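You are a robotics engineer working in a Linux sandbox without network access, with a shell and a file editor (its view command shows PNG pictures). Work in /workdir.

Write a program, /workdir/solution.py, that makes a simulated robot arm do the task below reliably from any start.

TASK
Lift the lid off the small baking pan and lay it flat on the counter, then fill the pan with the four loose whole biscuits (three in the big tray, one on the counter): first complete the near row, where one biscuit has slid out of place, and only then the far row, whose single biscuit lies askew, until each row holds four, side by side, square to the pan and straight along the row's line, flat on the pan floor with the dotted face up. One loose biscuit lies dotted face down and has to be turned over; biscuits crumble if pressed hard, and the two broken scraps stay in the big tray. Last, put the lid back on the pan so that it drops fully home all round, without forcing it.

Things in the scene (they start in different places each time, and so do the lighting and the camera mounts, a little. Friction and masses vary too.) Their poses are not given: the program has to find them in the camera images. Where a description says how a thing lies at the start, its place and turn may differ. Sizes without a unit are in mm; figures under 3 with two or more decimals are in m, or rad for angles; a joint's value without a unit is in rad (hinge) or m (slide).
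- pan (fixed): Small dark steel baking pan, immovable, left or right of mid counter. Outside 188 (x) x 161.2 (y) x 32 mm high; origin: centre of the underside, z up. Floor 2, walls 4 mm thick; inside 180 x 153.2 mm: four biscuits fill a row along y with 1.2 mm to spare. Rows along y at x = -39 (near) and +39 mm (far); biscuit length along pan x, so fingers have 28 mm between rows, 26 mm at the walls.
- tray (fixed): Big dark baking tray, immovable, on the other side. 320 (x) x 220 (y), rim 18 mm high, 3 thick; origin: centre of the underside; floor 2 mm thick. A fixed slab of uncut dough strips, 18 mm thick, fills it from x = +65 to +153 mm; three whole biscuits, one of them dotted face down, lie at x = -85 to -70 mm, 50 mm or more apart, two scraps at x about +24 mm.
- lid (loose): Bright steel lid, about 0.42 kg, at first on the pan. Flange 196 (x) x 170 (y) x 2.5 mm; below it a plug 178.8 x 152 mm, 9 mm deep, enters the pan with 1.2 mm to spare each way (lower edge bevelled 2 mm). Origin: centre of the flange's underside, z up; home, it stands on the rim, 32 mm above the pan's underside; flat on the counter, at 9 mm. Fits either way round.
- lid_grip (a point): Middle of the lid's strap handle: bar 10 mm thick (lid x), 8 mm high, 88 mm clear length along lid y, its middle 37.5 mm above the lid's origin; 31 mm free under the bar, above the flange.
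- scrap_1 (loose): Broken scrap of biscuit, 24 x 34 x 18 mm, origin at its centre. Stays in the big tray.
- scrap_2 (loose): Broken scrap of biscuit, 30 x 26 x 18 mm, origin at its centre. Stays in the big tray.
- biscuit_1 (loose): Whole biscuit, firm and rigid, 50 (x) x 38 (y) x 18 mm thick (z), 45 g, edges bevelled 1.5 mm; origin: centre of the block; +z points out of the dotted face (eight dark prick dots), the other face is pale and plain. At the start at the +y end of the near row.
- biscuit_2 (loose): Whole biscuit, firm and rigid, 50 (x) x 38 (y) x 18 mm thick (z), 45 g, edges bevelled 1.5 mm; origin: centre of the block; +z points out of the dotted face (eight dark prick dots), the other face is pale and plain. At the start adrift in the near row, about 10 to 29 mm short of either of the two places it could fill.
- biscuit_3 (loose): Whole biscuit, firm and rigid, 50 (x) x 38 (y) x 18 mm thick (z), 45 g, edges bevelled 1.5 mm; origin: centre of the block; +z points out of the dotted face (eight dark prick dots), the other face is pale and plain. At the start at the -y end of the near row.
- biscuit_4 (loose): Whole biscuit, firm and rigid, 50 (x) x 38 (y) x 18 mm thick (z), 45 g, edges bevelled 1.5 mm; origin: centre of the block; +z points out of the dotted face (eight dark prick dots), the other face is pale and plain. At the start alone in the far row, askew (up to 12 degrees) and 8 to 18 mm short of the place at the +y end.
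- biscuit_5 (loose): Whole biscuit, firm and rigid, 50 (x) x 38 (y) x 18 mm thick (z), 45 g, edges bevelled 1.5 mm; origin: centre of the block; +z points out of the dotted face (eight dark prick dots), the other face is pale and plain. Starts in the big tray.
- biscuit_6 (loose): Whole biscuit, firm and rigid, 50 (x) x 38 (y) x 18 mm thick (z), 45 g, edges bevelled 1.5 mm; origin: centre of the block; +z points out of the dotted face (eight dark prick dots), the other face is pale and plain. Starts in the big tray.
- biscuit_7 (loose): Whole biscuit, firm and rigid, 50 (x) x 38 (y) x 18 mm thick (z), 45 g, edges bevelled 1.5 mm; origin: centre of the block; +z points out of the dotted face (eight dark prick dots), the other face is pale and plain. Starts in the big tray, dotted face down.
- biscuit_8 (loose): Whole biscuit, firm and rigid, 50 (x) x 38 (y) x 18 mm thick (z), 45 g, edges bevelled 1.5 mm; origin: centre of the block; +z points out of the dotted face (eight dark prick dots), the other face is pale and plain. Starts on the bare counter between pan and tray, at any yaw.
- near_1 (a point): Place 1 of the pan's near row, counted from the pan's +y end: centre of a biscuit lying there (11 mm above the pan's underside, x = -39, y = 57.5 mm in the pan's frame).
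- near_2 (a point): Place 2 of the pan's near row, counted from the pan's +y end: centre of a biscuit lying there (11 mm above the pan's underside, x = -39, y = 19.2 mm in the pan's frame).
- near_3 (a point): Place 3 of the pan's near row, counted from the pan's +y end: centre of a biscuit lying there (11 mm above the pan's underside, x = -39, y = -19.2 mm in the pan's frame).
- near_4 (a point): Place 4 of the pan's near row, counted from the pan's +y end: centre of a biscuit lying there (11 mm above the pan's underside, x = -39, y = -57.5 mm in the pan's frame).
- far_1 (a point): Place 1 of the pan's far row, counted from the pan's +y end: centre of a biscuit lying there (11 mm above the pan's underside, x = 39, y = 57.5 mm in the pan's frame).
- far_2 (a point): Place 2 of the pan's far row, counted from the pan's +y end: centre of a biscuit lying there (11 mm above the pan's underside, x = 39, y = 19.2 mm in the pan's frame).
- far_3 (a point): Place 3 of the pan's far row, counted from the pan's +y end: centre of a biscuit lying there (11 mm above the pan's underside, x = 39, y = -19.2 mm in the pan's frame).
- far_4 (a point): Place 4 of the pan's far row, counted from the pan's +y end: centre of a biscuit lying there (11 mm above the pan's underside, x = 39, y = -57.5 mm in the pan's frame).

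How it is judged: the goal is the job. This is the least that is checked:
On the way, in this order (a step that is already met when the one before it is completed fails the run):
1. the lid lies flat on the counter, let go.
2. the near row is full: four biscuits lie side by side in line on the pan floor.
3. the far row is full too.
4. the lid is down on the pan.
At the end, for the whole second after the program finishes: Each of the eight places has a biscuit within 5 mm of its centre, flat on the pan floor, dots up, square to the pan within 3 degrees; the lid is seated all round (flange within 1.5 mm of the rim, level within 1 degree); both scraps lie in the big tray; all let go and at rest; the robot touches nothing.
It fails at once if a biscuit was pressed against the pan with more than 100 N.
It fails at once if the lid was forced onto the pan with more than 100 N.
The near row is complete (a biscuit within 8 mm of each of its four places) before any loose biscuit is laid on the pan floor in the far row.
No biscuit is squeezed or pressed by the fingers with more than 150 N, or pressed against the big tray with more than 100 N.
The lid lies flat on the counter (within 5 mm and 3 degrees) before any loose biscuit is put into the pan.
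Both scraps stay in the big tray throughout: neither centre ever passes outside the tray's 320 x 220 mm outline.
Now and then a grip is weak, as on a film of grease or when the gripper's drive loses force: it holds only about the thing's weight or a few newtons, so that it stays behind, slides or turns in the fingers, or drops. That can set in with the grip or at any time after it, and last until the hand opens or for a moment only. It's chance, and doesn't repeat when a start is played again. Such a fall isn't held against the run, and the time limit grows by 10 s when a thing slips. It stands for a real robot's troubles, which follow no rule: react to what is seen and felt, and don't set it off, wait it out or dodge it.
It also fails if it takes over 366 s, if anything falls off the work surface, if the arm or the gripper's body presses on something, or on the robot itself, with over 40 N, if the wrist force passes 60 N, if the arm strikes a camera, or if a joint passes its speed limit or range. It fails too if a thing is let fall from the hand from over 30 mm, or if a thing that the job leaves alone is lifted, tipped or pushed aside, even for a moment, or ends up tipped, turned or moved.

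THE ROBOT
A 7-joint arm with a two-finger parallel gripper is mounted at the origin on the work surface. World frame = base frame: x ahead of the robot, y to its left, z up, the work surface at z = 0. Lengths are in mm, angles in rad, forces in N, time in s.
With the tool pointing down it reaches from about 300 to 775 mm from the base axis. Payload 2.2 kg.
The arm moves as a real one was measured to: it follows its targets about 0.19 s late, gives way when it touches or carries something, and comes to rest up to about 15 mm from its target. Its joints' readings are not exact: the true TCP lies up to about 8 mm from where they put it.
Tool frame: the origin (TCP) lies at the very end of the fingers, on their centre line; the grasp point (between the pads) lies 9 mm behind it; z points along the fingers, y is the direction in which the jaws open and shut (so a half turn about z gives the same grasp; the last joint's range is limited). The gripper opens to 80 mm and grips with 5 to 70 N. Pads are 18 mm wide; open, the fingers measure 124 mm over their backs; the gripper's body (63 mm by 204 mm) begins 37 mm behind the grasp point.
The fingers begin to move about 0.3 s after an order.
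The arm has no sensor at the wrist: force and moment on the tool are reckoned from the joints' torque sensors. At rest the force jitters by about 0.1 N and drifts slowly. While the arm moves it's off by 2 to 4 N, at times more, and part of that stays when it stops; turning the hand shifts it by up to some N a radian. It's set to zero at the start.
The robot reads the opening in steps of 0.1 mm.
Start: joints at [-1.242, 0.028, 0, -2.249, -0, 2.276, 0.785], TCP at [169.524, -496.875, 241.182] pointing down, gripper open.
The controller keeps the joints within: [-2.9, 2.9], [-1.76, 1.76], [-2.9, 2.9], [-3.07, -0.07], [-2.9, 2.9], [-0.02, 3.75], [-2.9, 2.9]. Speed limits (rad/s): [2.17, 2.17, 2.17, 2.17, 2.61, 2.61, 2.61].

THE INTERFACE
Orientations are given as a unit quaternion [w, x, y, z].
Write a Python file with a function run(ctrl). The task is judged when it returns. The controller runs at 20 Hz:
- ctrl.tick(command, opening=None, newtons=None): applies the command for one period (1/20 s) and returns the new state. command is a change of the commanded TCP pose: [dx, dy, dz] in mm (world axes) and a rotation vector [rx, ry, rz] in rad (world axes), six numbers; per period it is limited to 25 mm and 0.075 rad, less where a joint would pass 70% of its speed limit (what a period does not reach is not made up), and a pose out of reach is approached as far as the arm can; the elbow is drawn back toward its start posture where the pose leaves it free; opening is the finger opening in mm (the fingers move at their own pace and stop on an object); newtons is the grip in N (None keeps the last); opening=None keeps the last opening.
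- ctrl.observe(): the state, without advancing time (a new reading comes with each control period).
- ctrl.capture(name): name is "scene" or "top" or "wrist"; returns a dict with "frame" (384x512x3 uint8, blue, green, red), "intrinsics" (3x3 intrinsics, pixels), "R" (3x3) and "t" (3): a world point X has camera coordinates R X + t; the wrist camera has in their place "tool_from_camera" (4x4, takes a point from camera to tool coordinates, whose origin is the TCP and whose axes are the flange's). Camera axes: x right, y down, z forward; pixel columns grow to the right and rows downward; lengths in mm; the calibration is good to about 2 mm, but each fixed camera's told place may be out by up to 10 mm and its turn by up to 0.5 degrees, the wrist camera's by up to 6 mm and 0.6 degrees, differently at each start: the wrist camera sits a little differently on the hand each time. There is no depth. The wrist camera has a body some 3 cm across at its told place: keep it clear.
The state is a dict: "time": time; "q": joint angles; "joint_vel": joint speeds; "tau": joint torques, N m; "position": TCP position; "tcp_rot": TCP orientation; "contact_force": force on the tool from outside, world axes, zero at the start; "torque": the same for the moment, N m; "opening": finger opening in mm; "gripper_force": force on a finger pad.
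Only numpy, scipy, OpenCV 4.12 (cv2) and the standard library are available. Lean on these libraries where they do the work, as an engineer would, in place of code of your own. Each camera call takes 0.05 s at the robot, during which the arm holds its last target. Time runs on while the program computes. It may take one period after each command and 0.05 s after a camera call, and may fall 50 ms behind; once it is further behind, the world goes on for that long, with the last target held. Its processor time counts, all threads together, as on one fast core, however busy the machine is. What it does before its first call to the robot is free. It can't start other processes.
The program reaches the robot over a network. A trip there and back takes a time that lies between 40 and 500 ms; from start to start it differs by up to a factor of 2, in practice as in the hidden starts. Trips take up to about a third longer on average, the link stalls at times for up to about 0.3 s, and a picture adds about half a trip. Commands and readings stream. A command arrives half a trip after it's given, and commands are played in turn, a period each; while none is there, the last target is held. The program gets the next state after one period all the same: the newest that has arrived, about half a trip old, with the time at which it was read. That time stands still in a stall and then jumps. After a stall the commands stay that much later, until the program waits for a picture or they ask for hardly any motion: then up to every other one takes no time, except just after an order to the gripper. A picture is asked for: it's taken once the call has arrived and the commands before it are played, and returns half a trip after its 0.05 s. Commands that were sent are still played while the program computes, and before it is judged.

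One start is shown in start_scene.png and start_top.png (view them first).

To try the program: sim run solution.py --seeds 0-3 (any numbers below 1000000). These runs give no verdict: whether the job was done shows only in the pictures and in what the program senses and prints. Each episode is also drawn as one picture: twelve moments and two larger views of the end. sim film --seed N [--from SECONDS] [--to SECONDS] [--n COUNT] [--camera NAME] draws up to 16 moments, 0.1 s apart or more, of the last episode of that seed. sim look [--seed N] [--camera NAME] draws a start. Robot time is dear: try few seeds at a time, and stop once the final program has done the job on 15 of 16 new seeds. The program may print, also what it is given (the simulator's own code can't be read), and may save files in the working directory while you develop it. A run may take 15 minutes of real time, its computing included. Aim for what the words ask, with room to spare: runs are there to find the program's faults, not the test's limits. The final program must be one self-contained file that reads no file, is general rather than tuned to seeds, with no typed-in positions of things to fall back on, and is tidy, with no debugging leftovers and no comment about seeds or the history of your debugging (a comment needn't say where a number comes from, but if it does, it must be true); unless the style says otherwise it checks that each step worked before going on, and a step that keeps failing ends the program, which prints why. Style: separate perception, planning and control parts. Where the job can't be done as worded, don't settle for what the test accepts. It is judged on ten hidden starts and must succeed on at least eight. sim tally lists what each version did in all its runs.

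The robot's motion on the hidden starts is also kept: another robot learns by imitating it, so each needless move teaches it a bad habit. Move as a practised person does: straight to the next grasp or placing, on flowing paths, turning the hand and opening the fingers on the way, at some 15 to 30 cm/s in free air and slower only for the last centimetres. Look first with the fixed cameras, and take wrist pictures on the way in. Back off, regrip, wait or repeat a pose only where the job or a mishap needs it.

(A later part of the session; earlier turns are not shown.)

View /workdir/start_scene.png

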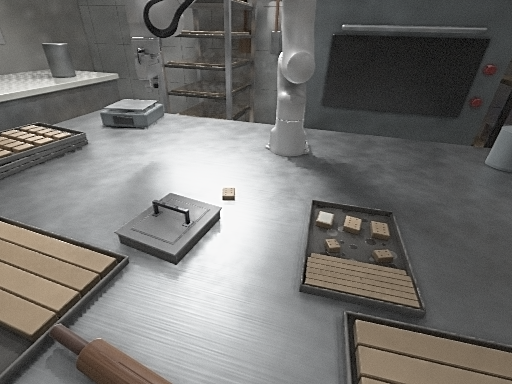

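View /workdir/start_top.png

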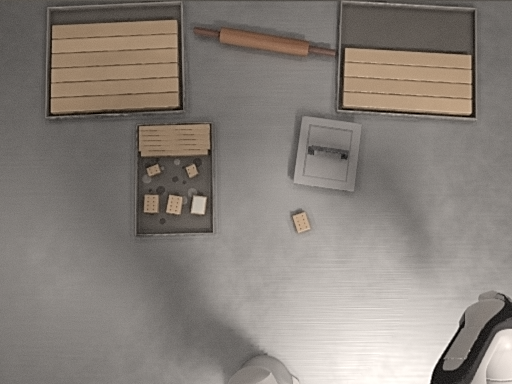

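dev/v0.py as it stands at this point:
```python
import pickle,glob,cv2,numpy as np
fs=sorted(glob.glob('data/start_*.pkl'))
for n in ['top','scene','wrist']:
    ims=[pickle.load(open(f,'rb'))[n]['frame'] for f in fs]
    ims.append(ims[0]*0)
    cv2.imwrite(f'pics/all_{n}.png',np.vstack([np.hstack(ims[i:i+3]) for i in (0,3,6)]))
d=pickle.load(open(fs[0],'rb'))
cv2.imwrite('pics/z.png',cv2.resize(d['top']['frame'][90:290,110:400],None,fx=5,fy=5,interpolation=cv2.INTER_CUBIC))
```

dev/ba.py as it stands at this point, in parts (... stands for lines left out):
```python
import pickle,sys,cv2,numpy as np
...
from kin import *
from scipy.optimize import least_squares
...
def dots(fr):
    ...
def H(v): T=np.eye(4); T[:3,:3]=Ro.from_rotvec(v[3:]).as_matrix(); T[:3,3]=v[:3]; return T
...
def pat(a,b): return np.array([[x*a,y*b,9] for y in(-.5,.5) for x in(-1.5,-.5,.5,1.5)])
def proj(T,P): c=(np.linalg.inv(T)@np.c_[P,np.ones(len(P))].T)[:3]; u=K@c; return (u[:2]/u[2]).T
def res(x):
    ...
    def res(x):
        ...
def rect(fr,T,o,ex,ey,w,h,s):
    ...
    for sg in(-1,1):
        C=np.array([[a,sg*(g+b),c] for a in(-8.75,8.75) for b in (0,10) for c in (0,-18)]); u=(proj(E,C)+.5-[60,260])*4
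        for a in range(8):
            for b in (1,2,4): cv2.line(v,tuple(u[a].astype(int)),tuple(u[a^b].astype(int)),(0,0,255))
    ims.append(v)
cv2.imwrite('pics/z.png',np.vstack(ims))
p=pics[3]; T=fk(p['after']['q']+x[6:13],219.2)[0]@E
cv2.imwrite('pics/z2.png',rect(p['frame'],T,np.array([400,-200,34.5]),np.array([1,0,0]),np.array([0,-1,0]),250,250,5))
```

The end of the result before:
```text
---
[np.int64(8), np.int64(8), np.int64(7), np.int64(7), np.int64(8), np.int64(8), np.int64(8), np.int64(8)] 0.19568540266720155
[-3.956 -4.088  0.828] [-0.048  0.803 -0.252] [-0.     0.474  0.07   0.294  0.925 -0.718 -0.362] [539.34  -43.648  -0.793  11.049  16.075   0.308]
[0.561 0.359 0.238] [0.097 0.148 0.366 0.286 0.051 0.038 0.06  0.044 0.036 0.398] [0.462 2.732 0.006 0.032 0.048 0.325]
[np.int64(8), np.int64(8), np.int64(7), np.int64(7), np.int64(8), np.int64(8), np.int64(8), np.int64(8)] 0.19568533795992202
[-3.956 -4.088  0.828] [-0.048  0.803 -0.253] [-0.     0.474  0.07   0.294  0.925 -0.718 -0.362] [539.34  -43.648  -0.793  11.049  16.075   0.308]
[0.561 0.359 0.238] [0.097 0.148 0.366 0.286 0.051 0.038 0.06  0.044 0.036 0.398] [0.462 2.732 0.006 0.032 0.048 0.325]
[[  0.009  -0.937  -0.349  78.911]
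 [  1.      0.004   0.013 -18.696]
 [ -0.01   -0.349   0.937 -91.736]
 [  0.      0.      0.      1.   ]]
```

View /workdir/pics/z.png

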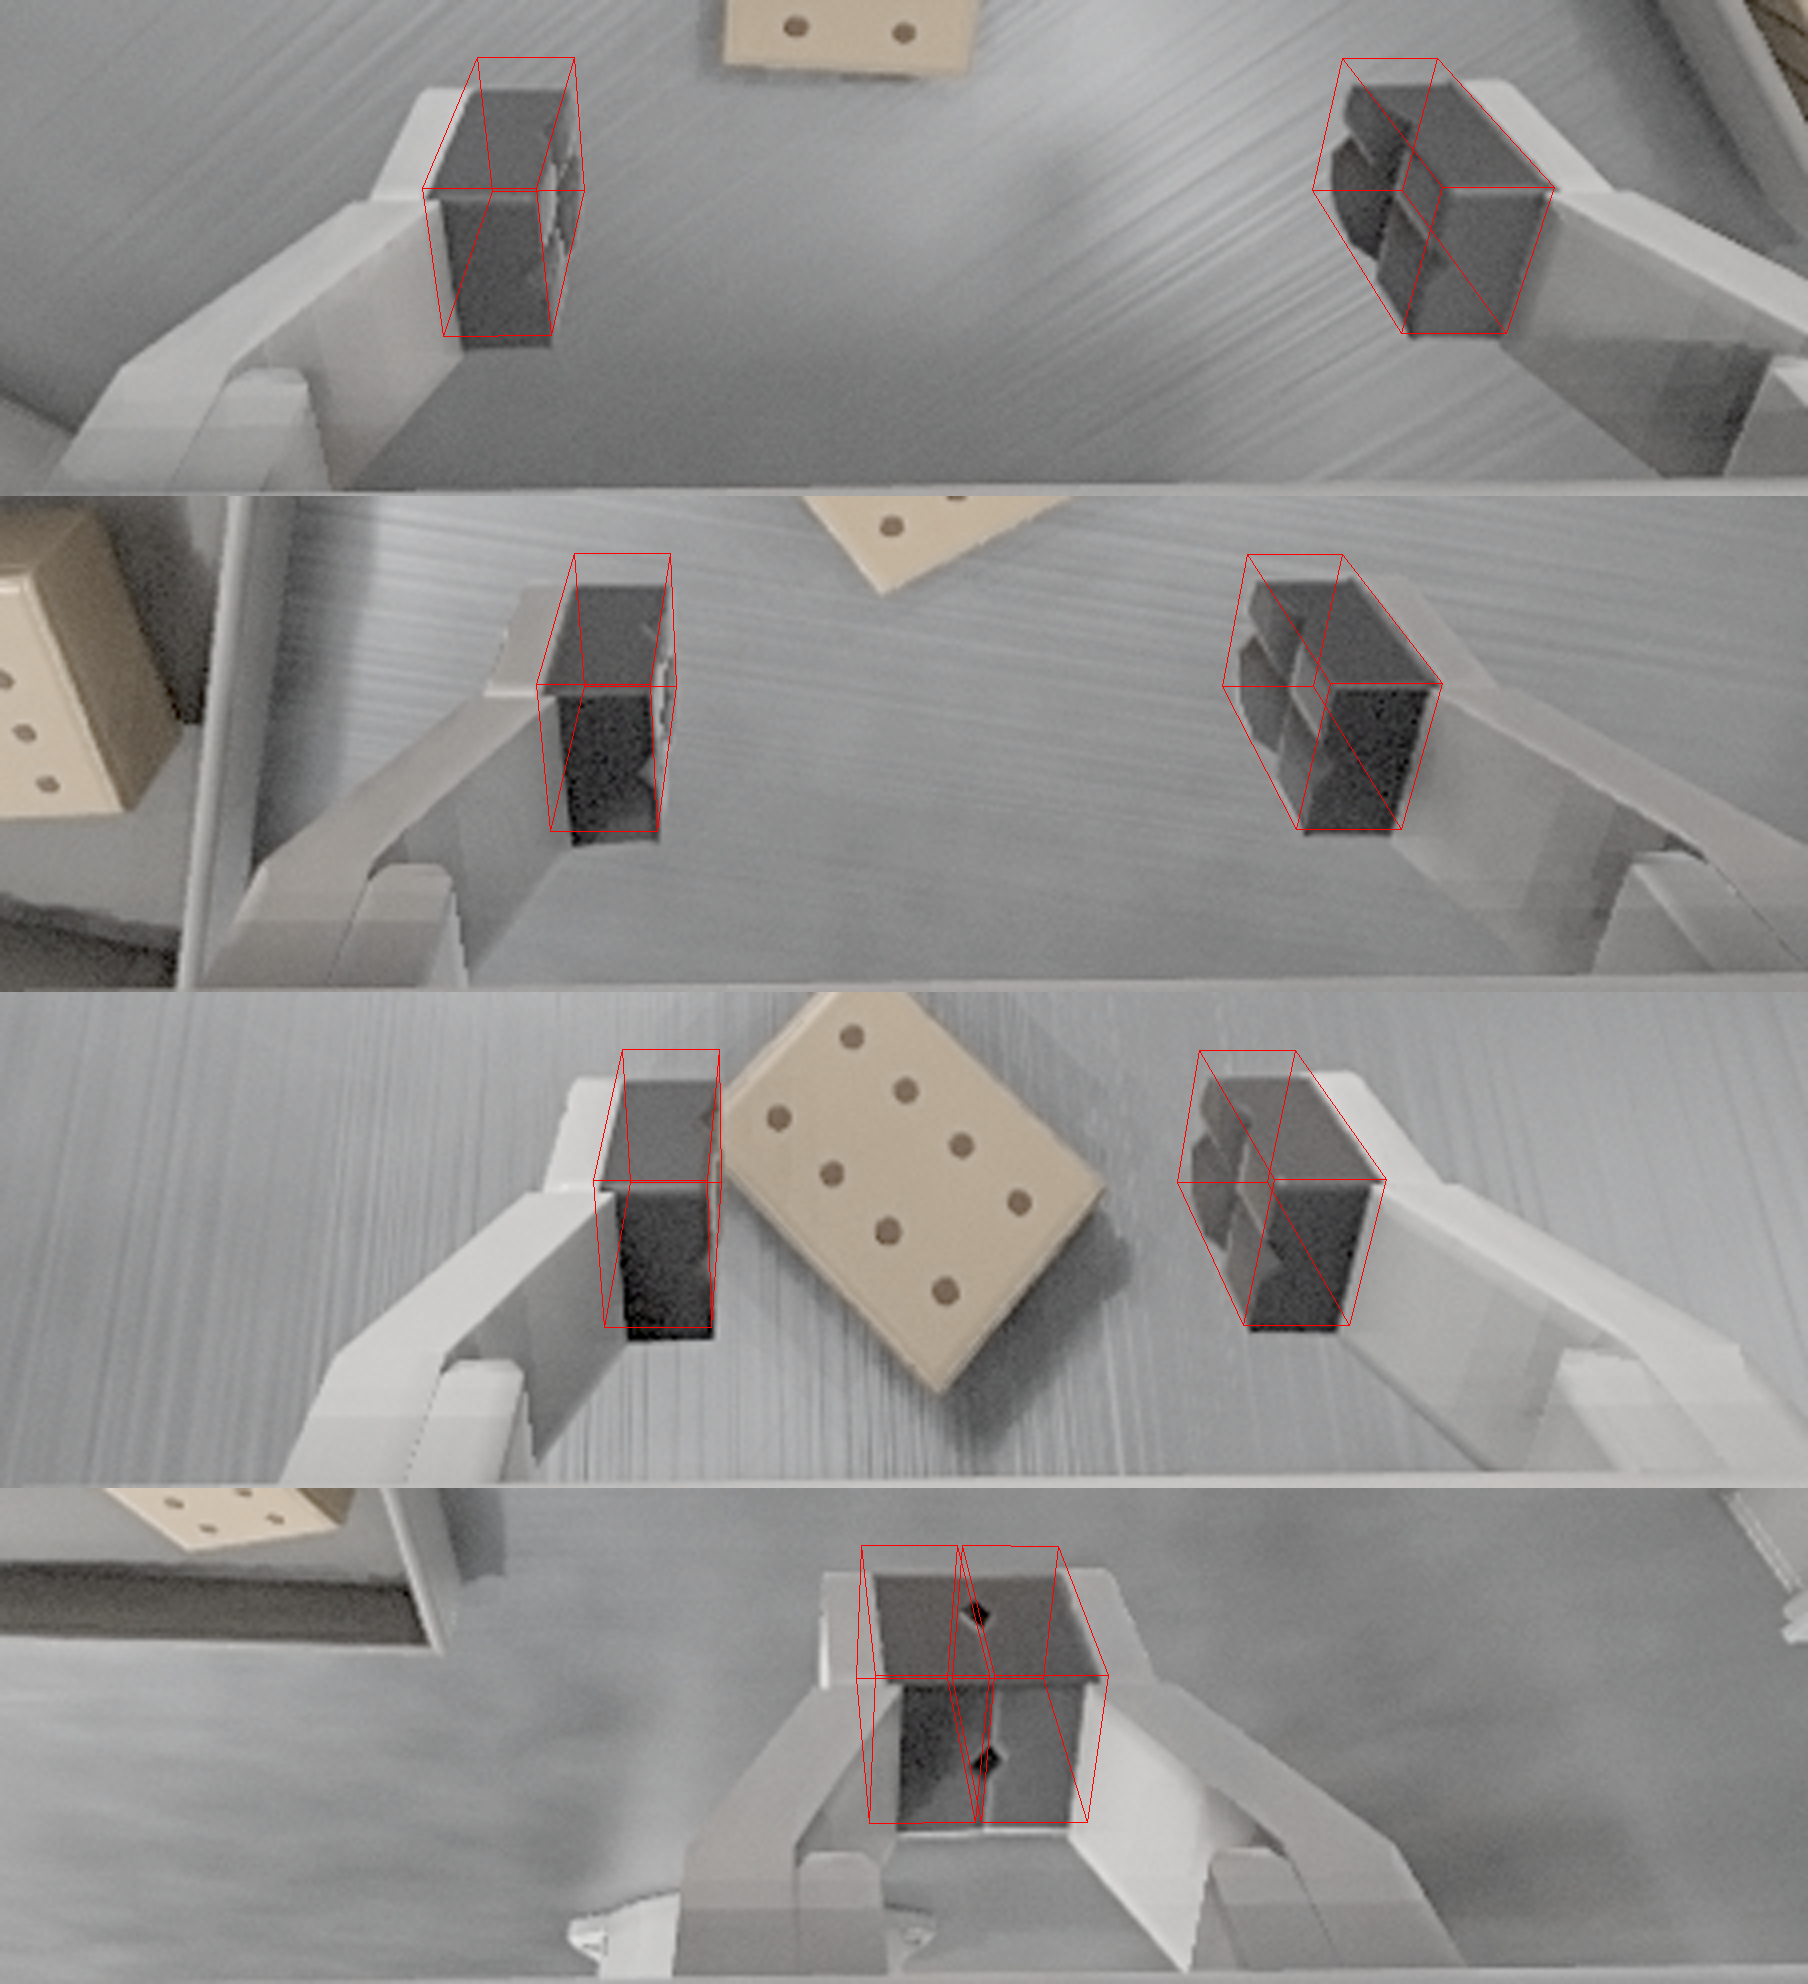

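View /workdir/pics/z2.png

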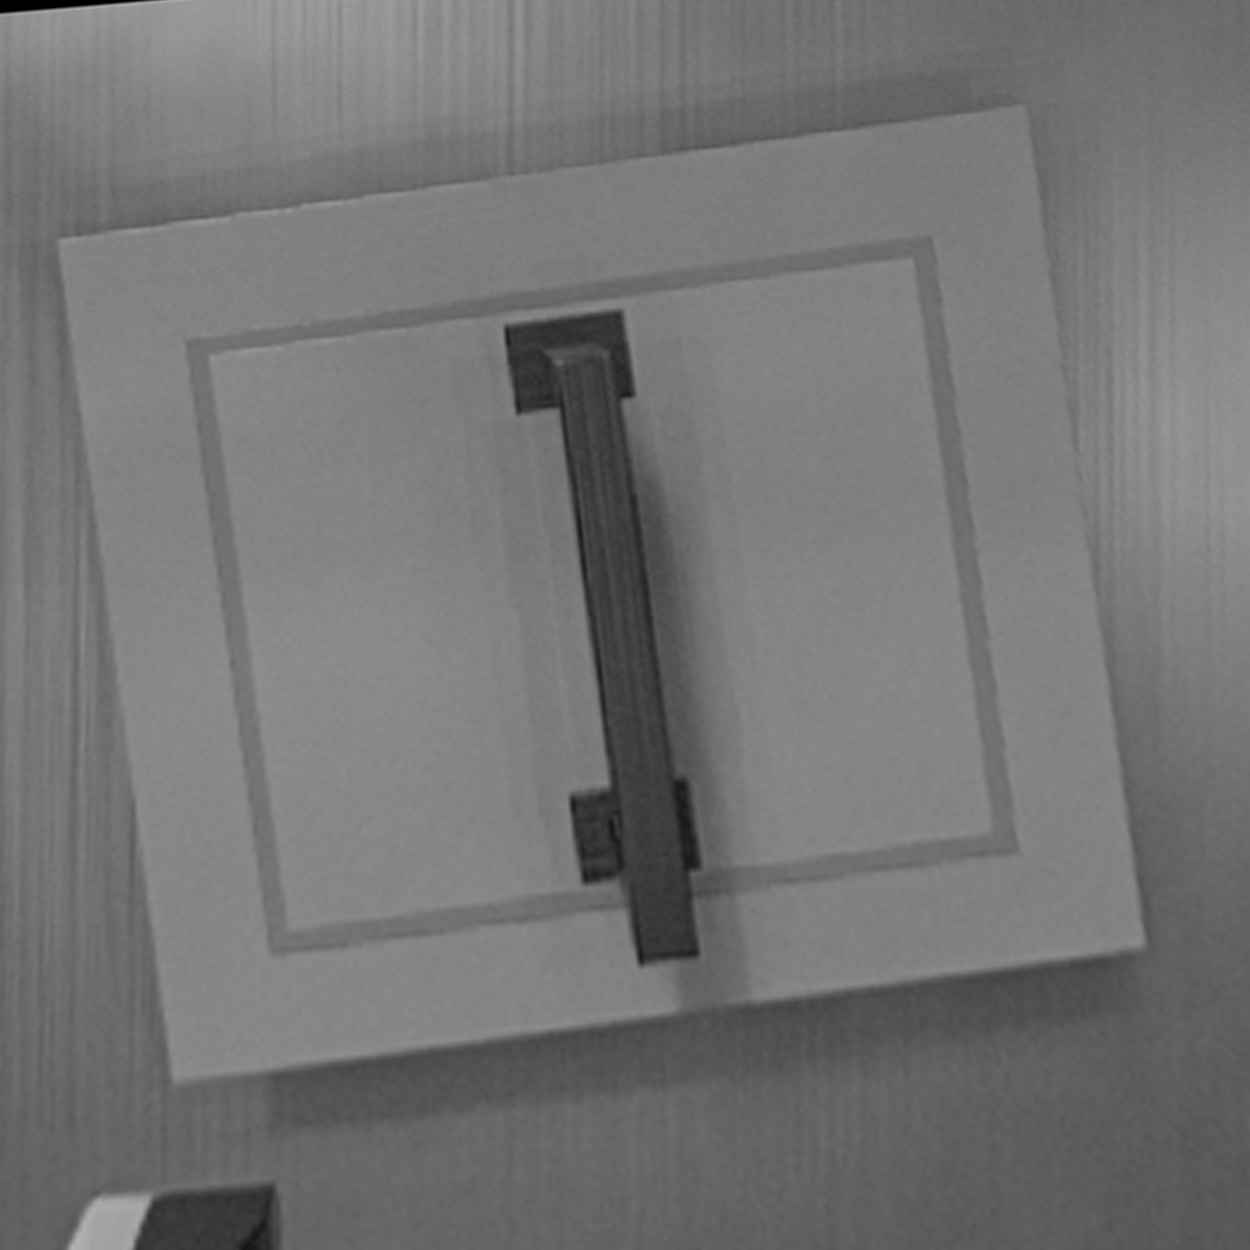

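```bash
cd /workdir; mkdir -p src; cat > src/a_base.py <<'E'
"""Fill a baking pan with biscuits and close it with its lid.

Parts: geometry, perception (pictures to poses), planning (what to do, where and by which
path), control (makes the soft, sticky arm follow a path) and the job that ties them together.
Lengths are in mm, angles in rad, forces in N. A pose is a 4x4 matrix.
"""
from collections import deque
from dataclasses import dataclass

import cv2
import numpy as np
from scipy.ndimage import binary_fill_holes, convolve1d
from scipy.optimize import least_squares, lsq_linear
from scipy.spatial import cKDTree
from scipy.spatial.transform import Rotation

DEG = np.pi / 180

# The things, each in its own frame.
BISCUIT = np.array([50.0, 38.0, 18.0])
DOTS = np.array([[x, y, 9.2] for y in (-8, 8) for x in (-16.5, -5.5, 5.5, 16.5)])
PALE_FACE = (22.0, 16.0)            # half sizes, like the other pairs below
PAN_OUTSIDE, PAN_INSIDE = (94.0, 80.6), (90.0, 76.6)
PAN_RIM, PAN_FLOOR = 32.0, 2.0
ROW_X = {"near": -39.0, "far": 39.0}
PLACE_Y = (57.5, 19.2, -19.2, -57.5)
TRAY, TRAY_RIM, TRAY_FLOOR, SLAB_X = (160.0, 110.0), 18.0, 2.0, (65.0, 153.0)
LID, LID_TOP, LID_PLUG = (98.0, 85.0), 2.5, 9.0
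GROOVE_OUTSIDE, GROOVE_INSIDE = (75.0, 62.0), (71.0, 58.0)
HANDLE, HANDLE_Z, HANDLE_TOP = (5.0, 52.0), 37.5, 41.5
BISCUIT_WEIGHT, LID_WEIGHT = 0.44, 4.1

# The hand, in the tool frame.
GRASP_POINT = np.array([0.0, 0.0, -9.0])
MAX_OPENING = 80.0


class Failure(Exception):
    """The job cannot go on; the message says why."""


# ======================================================================== geometry

def pose(position=(0, 0, 0), rotvec=(0, 0, 0)):
    result = np.eye(4)
    result[:3, :3] = cv2.Rodrigues(np.array(rotvec, float))[0]
    result[:3, 3] = position
    return result


def level(x, y, z, yaw=0.0):
    return pose((x, y, z), (0, 0, yaw))


def nudged(frame, step):
    """The frame moved along and turned about its own axes."""
    return frame @ pose(step[:3], step[3:])


def apply(frame, points):
    return np.asarray(points, float) @ frame[:3, :3].T + frame[:3, 3]


def inverse(frame):
    return np.linalg.inv(frame)


def yaw_of(frame):
    return np.arctan2(frame[1, 0], frame[0, 0])


def lean_of(frame):
    """Angle between the frame's z axis and that of its parent."""
    return np.arccos(np.clip(frame[2, 2], -1, 1))


def wrap(angle, period=np.pi):
    return (angle + period / 2) % period - period / 2


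def twist(target, actual):
    """Shift and rotation vector, in world axes, that take one pose to another."""
    turn = Rotation.from_matrix(target[:3, :3] @ actual[:3, :3].T).as_rotvec()
    return np.r_[target[:3, 3] - actual[:3, 3], turn]


def displaced(frame, step):
    """The frame moved by a twist."""
    result = pose(frame[:3, 3] + step[:3], step[3:])
    result[:3, :3] = result[:3, :3] @ frame[:3, :3]
    return result


def rectangle(half, z=0.0):
    return np.array([[sx * half[0], sy * half[1], z] for sx, sy in ((1, 1), (-1, 1), (-1, -1), (1, -1))])


def box(half):
    return np.vstack([rectangle(half, -half[2]), rectangle(half, half[2])])


def distance_outside(frame, half, points):
    """Horizontal distance of points from a level rectangle; zero within it."""
    local = (np.asarray(points)[..., :2] - frame[:2, 3]) @ frame[:2, :2]
    return np.linalg.norm(np.maximum(np.abs(local) - half[:2], 0), axis=-1)


E
cat > src/b_see.py <<'E'
# ======================================================================== perception

class View:
    """A picture together with the pose of the camera that took it."""

    def __init__(self, shot, camera, tool=None):
        self.colour = shot["frame"].astype(np.float32)
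        self.gray = self.colour.mean(axis=2)
        self.intrinsics = np.asarray(shot["intrinsics"], float)
        self.camera, self.tool = camera, tool
        self.hidden = np.zeros(self.gray.shape, np.uint8)
        blue, green, red = cv2.split(cv2.GaussianBlur(self.colour, (0, 0), 0.8))
        warmth = (red - blue) / (red + green + blue + 20)
        self.warmth = warmth - np.percentile(warmth[::4, ::4], 30)   # steel is near 0, dough near 0.1

    def project(self, points):
        rays = (np.asarray(points) - self.camera[:3, 3]) @ self.camera[:3, :3] @ self.intrinsics.T
        return rays[:, :2] / np.maximum(rays[:, 2:], 1.0)

    def cast(self, pixels, plane):
        """Where pixels' rays meet the xy plane of a frame, in that frame."""
        camera = inverse(plane) @ self.camera
        rays = np.c_[pixels, np.ones(len(pixels))] @ inverse(self.intrinsics).T @ camera[:3, :3].T
        return camera[:3, 3] - rays * camera[2, 3] / rays[:, 2:]

    def rectify(self, image, plane, half, step):
        """The image as it lies on the xy plane of a frame: columns along x, rows along y."""
        local = inverse(self.camera) @ plane @ pose((-half[0], -half[1], 0))
        homography = self.intrinsics @ np.c_[local[:3, :2] * step, local[:3, 3]]
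        size = (int(2 * half[0] / step) + 1, int(2 * half[1] / step) + 1)
        return cv2.warpPerspective(image, homography, size, flags=cv2.INTER_LINEAR | cv2.WARP_INVERSE_MAP)

    def outline(self, points):
        """Mask of the convex body with these corners."""
        mask = np.zeros_like(self.hidden)
        hull = cv2.convexHull(np.round(self.project(points) * 8).astype(np.int32))
        return cv2.fillConvexPoly(mask, hull, 1, shift=3)

    def hide(self, points):
        self.hidden |= self.outline(points)

    def shows(self, pixels):
        height, width = self.gray.shape
        u, v = np.clip(np.round(pixels), 0, (width - 1, height - 1)).astype(int).T
        return (u > 3) & (u < width - 4) & (v > 3) & (v < height - 4) & (self.hidden[v, u] == 0)


def fixed_view(shot):
    world_to_camera = np.eye(4)
    world_to_camera[:3, :3], world_to_camera[:3, 3] = shot["R"], shot["t"]
    return View(shot, inverse(world_to_camera))


def wrist_view(shot, tool, mount, opening):
    """A wrist picture with the hand's own parts marked as hidden."""
    view = View(shot, tool @ mount, tool)
    for side in (-1, 1):
        finger = [(x, side * (opening / 2 + y), z) for x in (-11, 11)
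                  for y, z in ((-1, 1), (15, 1), (-1, -20), (4, -50), (32, -50))]
        view.hide(apply(tool, finger))
    view.hide(apply(tool, box((22, 100, 3)) + (-11, 0, -50)))
    return view


def edge(start, end, brighter, signed=True, spacing=4.0):
    """Points along an edge: position, direction, the way to its brighter side, and if that is known."""
    start, end = np.array(start, float), np.array(end, float)
    length = np.linalg.norm(end - start)
    count = max(3, int(length / spacing))
    points = start + np.outer((np.arange(count) + 0.5) / count, end - start)
    return np.c_[points, np.tile(np.r_[(end - start) / length, brighter, signed], (count, 1))]


def ring(half, z, brighter, spacing=4.0):
    """Edge points round a rectangle that is brighter outside (1), inside (-1) or either (0)."""
    corners = rectangle(half, z)
    sides = []
    for start, end in zip(corners, np.roll(corners, -1, axis=0)):
        along = (end - start) / np.linalg.norm(end - start)
        outward = np.cross(along, (0, 0, 1))
        sides.append(edge(start + 2 * along, end - 2 * along, outward * (brighter or 1), brighter != 0, spacing))
    return np.vstack(sides)


def edge_normals(project, edges):
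    pixels = project(edges[:, :3])
    along = project(edges[:, :3] + edges[:, 3:6]) - pixels
    normal = along[:, ::-1] * (1, -1) / np.linalg.norm(along, axis=1, keepdims=True)
    side = np.sum((project(edges[:, :3] + edges[:, 6:9]) - pixels) * normal, axis=1, keepdims=True)
    return pixels, normal * np.where(side < 0, -1, 1)


def find_steps(image, pixels, normal, signed, reach):
    """Offset along each normal of the likeliest step in brightness, and its contrast."""
    offsets = np.arange(-reach - 1, reach + 1.01, 0.5)
    grid = pixels[:, None] + offsets[:, None] * normal[:, None]
    along = (normal[:, ::-1] * (1, -1))[:, None]
    profile = np.mean([cv2.remap(image, (grid + k * along).astype(np.float32), None, cv2.INTER_LINEAR,
                                 borderMode=cv2.BORDER_REPLICATE) for k in (-2, -1, 0, 1, 2)], axis=0)
    slope = (profile[:, 2:] - profile[:, :-2]) / (profile.mean(axis=1, keepdims=True) + 10)
    slope = np.where(signed[:, None] > 0, slope, np.abs(slope))
    inner = slope[:, 1:-1]
    peaks = np.where((inner >= slope[:, :-2]) & (inner >= slope[:, 2:]), inner, 0)
    best = np.argmax(np.sqrt(np.maximum(peaks, 0)) * np.exp(-0.5 * (offsets[2:-2] / reach) ** 2), axis=1)
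    rows = np.arange(len(pixels))
    before, peak, after = (slope[rows, best + k] for k in range(3))
    fraction = np.clip(0.5 * (after - before) / np.maximum(2 * peak - before - after, 1e-6), -0.5, 0.5)
    return offsets[2 + best] + 0.5 * fraction, peaks[rows, best]


def fit_edges(view, image, edges, place, spread, reaches):
    """Fit model edges to an image.

    place(step) gives the model's pose for a step from the first guess, whose parts are
    expected to stay within spread. Returns the step and the share of visible edge confirmed.
    """
    spread = np.asarray(spread, float)
    step, share = np.zeros(len(spread)), 0.0
    for reach in reaches:
        frame = place(step * spread)
        pixels, normal = edge_normals(lambda points: view.project(apply(frame, points)), edges)
        offset, contrast = find_steps(image, pixels, normal, edges[:, 9], reach)
        visible = view.shows(pixels)
        use = visible & (contrast > 0.025)
        if use.sum() < 12:
            return step * spread, 0.0
        points, normal, found = edges[use, :3], normal[use], (pixels + offset[:, None] * normal)[use]
        noise = 0.12 * reach

        def misses(trial):
            return np.sum((view.project(apply(place(trial * spread), points)) - found) * normal, axis=1)

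        for _ in range(2):
            weight = 1 / noise / np.sqrt(1 + (misses(step) / (2.5 * noise)) ** 2)
            step = least_squares(lambda trial: np.r_[misses(trial) * weight, trial], step,
                                 method="lm", xtol=1e-3, ftol=1e-3).x
        share = np.sum(np.abs(misses(step)) < 0.7) / visible.sum()
    return step * spread, share


def fit_pose(view, image, edges, guess, spread, reaches):
    step, share = fit_edges(view, image, edges, lambda s: nudged(guess, s), spread, reaches)
    return nudged(guess, step), share


def paint(layers, half, step, yaw):
    """A template of rectangles (half sizes, centre, value) turned by yaw."""
    radius = int(np.ceil(half / step))
    x, y = np.meshgrid(*[np.arange(-radius, radius + 1) * step] * 2)
    x, y = x * np.cos(yaw) + y * np.sin(yaw), y * np.cos(yaw) - x * np.sin(yaw)
    template = np.zeros(x.shape, np.float32)
    for size, centre, value in layers:
        inside = np.minimum(size[0] - np.abs(x - centre[0]), size[1] - np.abs(y - centre[1]))
        template += value * np.clip(inside / step + 0.5, 0, 1)
    return template


def correlate(image, template):
    return cv2.filter2D(image, -1, template, borderType=cv2.BORDER_CONSTANT)


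def peak_pose(scores, yaws, plane, half, step):
    """The pose at the highest of scores[yaw, row, column], and that score."""
    k, row, column = np.unravel_index(np.argmax(scores), scores.shape)
    return plane @ level(column * step - half[0], row * step - half[1], 0, yaws[k]), scores[k, row, column]


# ---------------------------------------------------------------- the wrist camera's mount

def finger_edges(opening, tip=6.3, back=-9.3, seam=(8.3, 9.4, 8.9, 8.5)):
    """Outline of the black fingertips in the tool frame."""
    edges = []
    for side in (-1, 1):
        def at(x, y, z):
            return x, side * (opening / 2 + y), z
        out = (0, side, 0)
        edges += [edge(at(tip, 1.5, 0), at(tip, 7.5, 0), (1, 0, 0), spacing=0.7),
                  edge(at(back, 1.5, -18), at(back, 7.5, -18), (-1, 0, 0), False, 0.7),
                  edge(at(tip, seam[0], -1), at(8.5, seam[1], -17), out, spacing=1.6),
                  edge(at(6, seam[2], -18), at(-8, seam[3], -18), out, spacing=1.6)]
    return np.vstack(edges)


def calibrate_mount(shot, opening):
    """Correct the wrist camera's told mount by where the fingertips show in its picture."""
    told = np.asarray(shot["tool_from_camera"], float)
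    view = View(shot, told)
    edges = finger_edges(opening)
    smooth = cv2.GaussianBlur(np.log(view.gray + 10), (0, 0), 1.5)
    slope = np.dstack([cv2.Sobel(smooth, cv2.CV_32F, 1, 0), cv2.Sobel(smooth, cv2.CV_32F, 0, 1)])
    shifts = np.stack(np.meshgrid(*[np.arange(-8, 8.1, 0.5)] * 2, np.arange(-7, 7.1, 1.75)), -1).reshape(-1, 3)
    shifts = shifts @ told[:3, :3].T
    _, normal = edge_normals(view.project, edges[::2])
    pixels = view.project((edges[::2, :3] + shifts[:, None]).reshape(-1, 3)).reshape(len(shifts), -1, 2)
    rise = np.sum(cv2.remap(slope, pixels.astype(np.float32), None, cv2.INTER_LINEAR) * normal, axis=2)
    rise = np.where(edges[::2, 9] > 0, rise, np.abs(rise))
    shift = shifts[np.argmax(np.tanh(rise / 0.5).sum(axis=1))]
    about_camera = pose(shift) @ told

    def place(step):
        return nudged(about_camera, step) @ inverse(told)

    step, share = fit_edges(view, view.gray, edges, place, [3, 3, 3] + [0.3 * DEG] * 3, (4, 2.5, 2))
    return inverse(place(step)) @ told, share


# ---------------------------------------------------------------- lid, pan and tray

LID_EDGES = np.vstack([ring(GROOVE_OUTSIDE, LID_TOP, 1), ring(GROOVE_INSIDE, LID_TOP, -1), ring(LID, LID_TOP, 0)])


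def search_lid(view, guess, half, yaws, step=2.5):
    """Best match of the lid's groove and dark handle within half of a guess, in the guess's plane."""
    light = np.log(view.gray + 10)
    usable = ((view.hidden == 0) & (view.warmth < 0.04)).astype(np.float32)
    area = (half[0] + 100, half[1] + 100)
    maps = []
    for height, width, full in ((LID_TOP, 5, 0.06), (HANDLE_Z, 11, 0.35)):
        plane = guess @ level(0, 0, height)
        flat = view.rectify(cv2.GaussianBlur(light, (0, 0), 0.6), plane, area, step)
        darker = cv2.morphologyEx(flat, cv2.MORPH_BLACKHAT, np.ones((width, width), np.uint8))
        maps.append(np.minimum(darker / full, 1) * view.rectify(usable, plane, area, step))
    scores = []
    for yaw in yaws:
        groove = paint([((76, 63), (0, 0), 1), ((70, 57), (0, 0), -1)], 100, step, yaw)
        plain = paint([((92, 79), (0, 0), 1), ((80, 67), (0, 0), -1), ((20, 52), (46, 0), 1),
                       ((20, 52), (-46, 0), 1)], 122, step, yaw)
        bar = paint([(HANDLE, (0, 0), 1)], 56, step, yaw)
        scores.append(correlate(maps[0], groove / groove.sum()) - correlate(maps[0], plain / plain.sum())
                      + 0.6 * correlate(maps[1], bar / bar.sum()))
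    margin = int(100 / step)
    return peak_pose(np.array(scores)[:, margin:-margin, margin:-margin], yaws, guess, half, step)


def fit_lid(view, guess, lean=1.0 * DEG):
    """The lid's pose in a wrist picture, from a guess good to a few mm; None if it does not fit."""
    lid, share = fit_pose(view, view.gray, LID_EDGES, guess, [5, 5, 6, lean, lean, 3 * DEG], (9, 6, 3, 2))
    return lid if share > 0.5 else None


def search_tray(view, zone, half, step=4.0):
    """The tray's pose from its slab of dough and the dark floor before it."""
    plane = zone @ level(0, 0, TRAY_RIM)
    dough = view.rectify(np.clip(view.warmth / 0.07, 0, 1).astype(np.float32), plane, half, step)
    light = view.rectify(np.log(view.gray + 10), plane, half, step)
    yaws = np.arange(-30, 30.1, 2) * DEG
    middle, length = np.mean(SLAB_X), np.ptp(SLAB_X) / 2
    scores = []
    for yaw in yaws:
        slab = paint([((length, 102), (middle, 0), 1)], 200, step, yaw)
        around = paint([((length + 12, 116), (middle, 0), 1)], 200, step, yaw) - slab
        floor = paint([((108, 104), (-48, 0), 1)], 200, step, yaw)
        slab, around, floor = (t / t.sum() for t in (slab, around, floor))
        scores.append(correlate(dough, slab - 0.7 * around - 0.5 * floor) + 0.2 * correlate(light, slab - floor))
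    tray, score = peak_pose(np.array(scores), yaws, zone, half, step)
    return tray if score > 0.5 else None


E
cat > dev/t1.py <<'E'
import pickle,glob,time
exec(open('src/a_base.py').read()+open('src/b_see.py').read())
np.set_printoptions(precision=2,suppress=True,linewidth=200)
fs=sorted(glob.glob('data/start_*.pkl')); ims=[];fi=[]
def draw(im,v,P,c=(0,0,255),s=1): cv2.polylines(im,[((v.project(P)+.5)*s*8-4).astype(np.int32)],True,c,1,cv2.LINE_AA,3)
for f in fs:
    d=pickle.load(open(f,'rb')); v=fixed_view(d['top']); t=time.process_time()
    lid,sc=search_lid(v,level(540,0,32),(220,480),np.arange(-30,30.1,3)*DEG); t1=time.process_time()
    tray=search_tray(v,level(540,0,0),(330,560)); t2=time.process_time()
    M,sh=calibrate_mount(d['wrist'],80.47); t3=time.process_time(); told=d['wrist']['tool_from_camera']
    print(lid[:2,3],round(yaw_of(lid)/DEG),round(sc,2),tray[:2,3],round(yaw_of(tray)/DEG),'|',twist(M,told)*[1,1,1,57.3,57.3,57.3],round(sh,2),np.array([t1-t,t2-t1,t3-t2]))
    im=d['top']['frame'].copy(); draw(im,v,apply(lid,rectangle(LID,2.5))); draw(im,v,apply(tray,rectangle(TRAY,18))); ims.append(im)
    w=wrist_view(d['wrist'],np.eye(4),M,80.47); im=d['wrist']['frame'].copy(); im[cv2.morphologyEx(w.hidden,cv2.MORPH_GRADIENT,np.ones((2,2)))>0]=(0,255,0)
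    im=cv2.resize(im,None,fx=3,fy=3,interpolation=cv2.INTER_CUBIC)
    for u in w.project(finger_edges(80.47)[:,:3]): cv2.circle(im,tuple(((u+.5)*3).astype(int)),1,(0,0,255))
    fi.append(im[740:,400:1400])
ims.append(ims[0]*0); cv2.imwrite('pics/z.png',np.vstack([np.hstack(ims[i:i+3]) for i in (0,3,6)]))
cv2.imwrite('pics/z2.png',np.vstack([np.hstack(fi[i:i+2]) for i in (0,2,4,6)]))
E
OMP_NUM_THREADS=1 python3 dev/t1.py
```

View /workdir/pics/z.png

View /workdir/pics/z2.png

```text
[ 555.  -162.5] -12 1.27 [698. 540.] -30 | [-1.64 -1.05 -3.92 -0.26  0.39  0.13] 0.49 [0.41 0.16 0.04]
[ 487.5 -245. ] -15 1.32 [ 706. -536.] 30 | [ 3.97  0.49 -0.77  0.49  0.63  0.26] 0.5 [0.38 0.16 0.04]
[ 570.  -312.5] -6 1.3 [698. 540.] -30 | [-1.32 -3.13  4.81 -0.32  0.48 -0.11] 0.54 [0.39 0.16 0.04]
[485.  162.5] -3 1.25 [698. 536.] -30 | [ 1.09  2.98  1.63  0.17  0.64 -0.45] 0.57 [0.38 0.17 0.04]
[585. 280.] 12 1.27 [702. 536.] -30 | [-0.94  4.88  2.03  0.4   0.51  1.34] 0.6 [0.39 0.16 0.04]
[512.5 302.5] -15 1.34 [ 698. -536.] 30 | [-4.39  0.97 -1.87  0.42  0.26  0.77] 0.56 [0.38 0.17 0.04]
[530. 255.] -12 1.38 [ 702. -536.] 30 | [-1.29  1.17  1.54  0.24  0.95  0.89] 0.59 [0.38 0.16 0.04]
[ 525. -315.] 9 1.35 [706. 536.] -30 | [ 2.39 -1.2   2.26 -0.25  0.65  0.6 ] 0.32 [0.37 0.16 0.04]
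```

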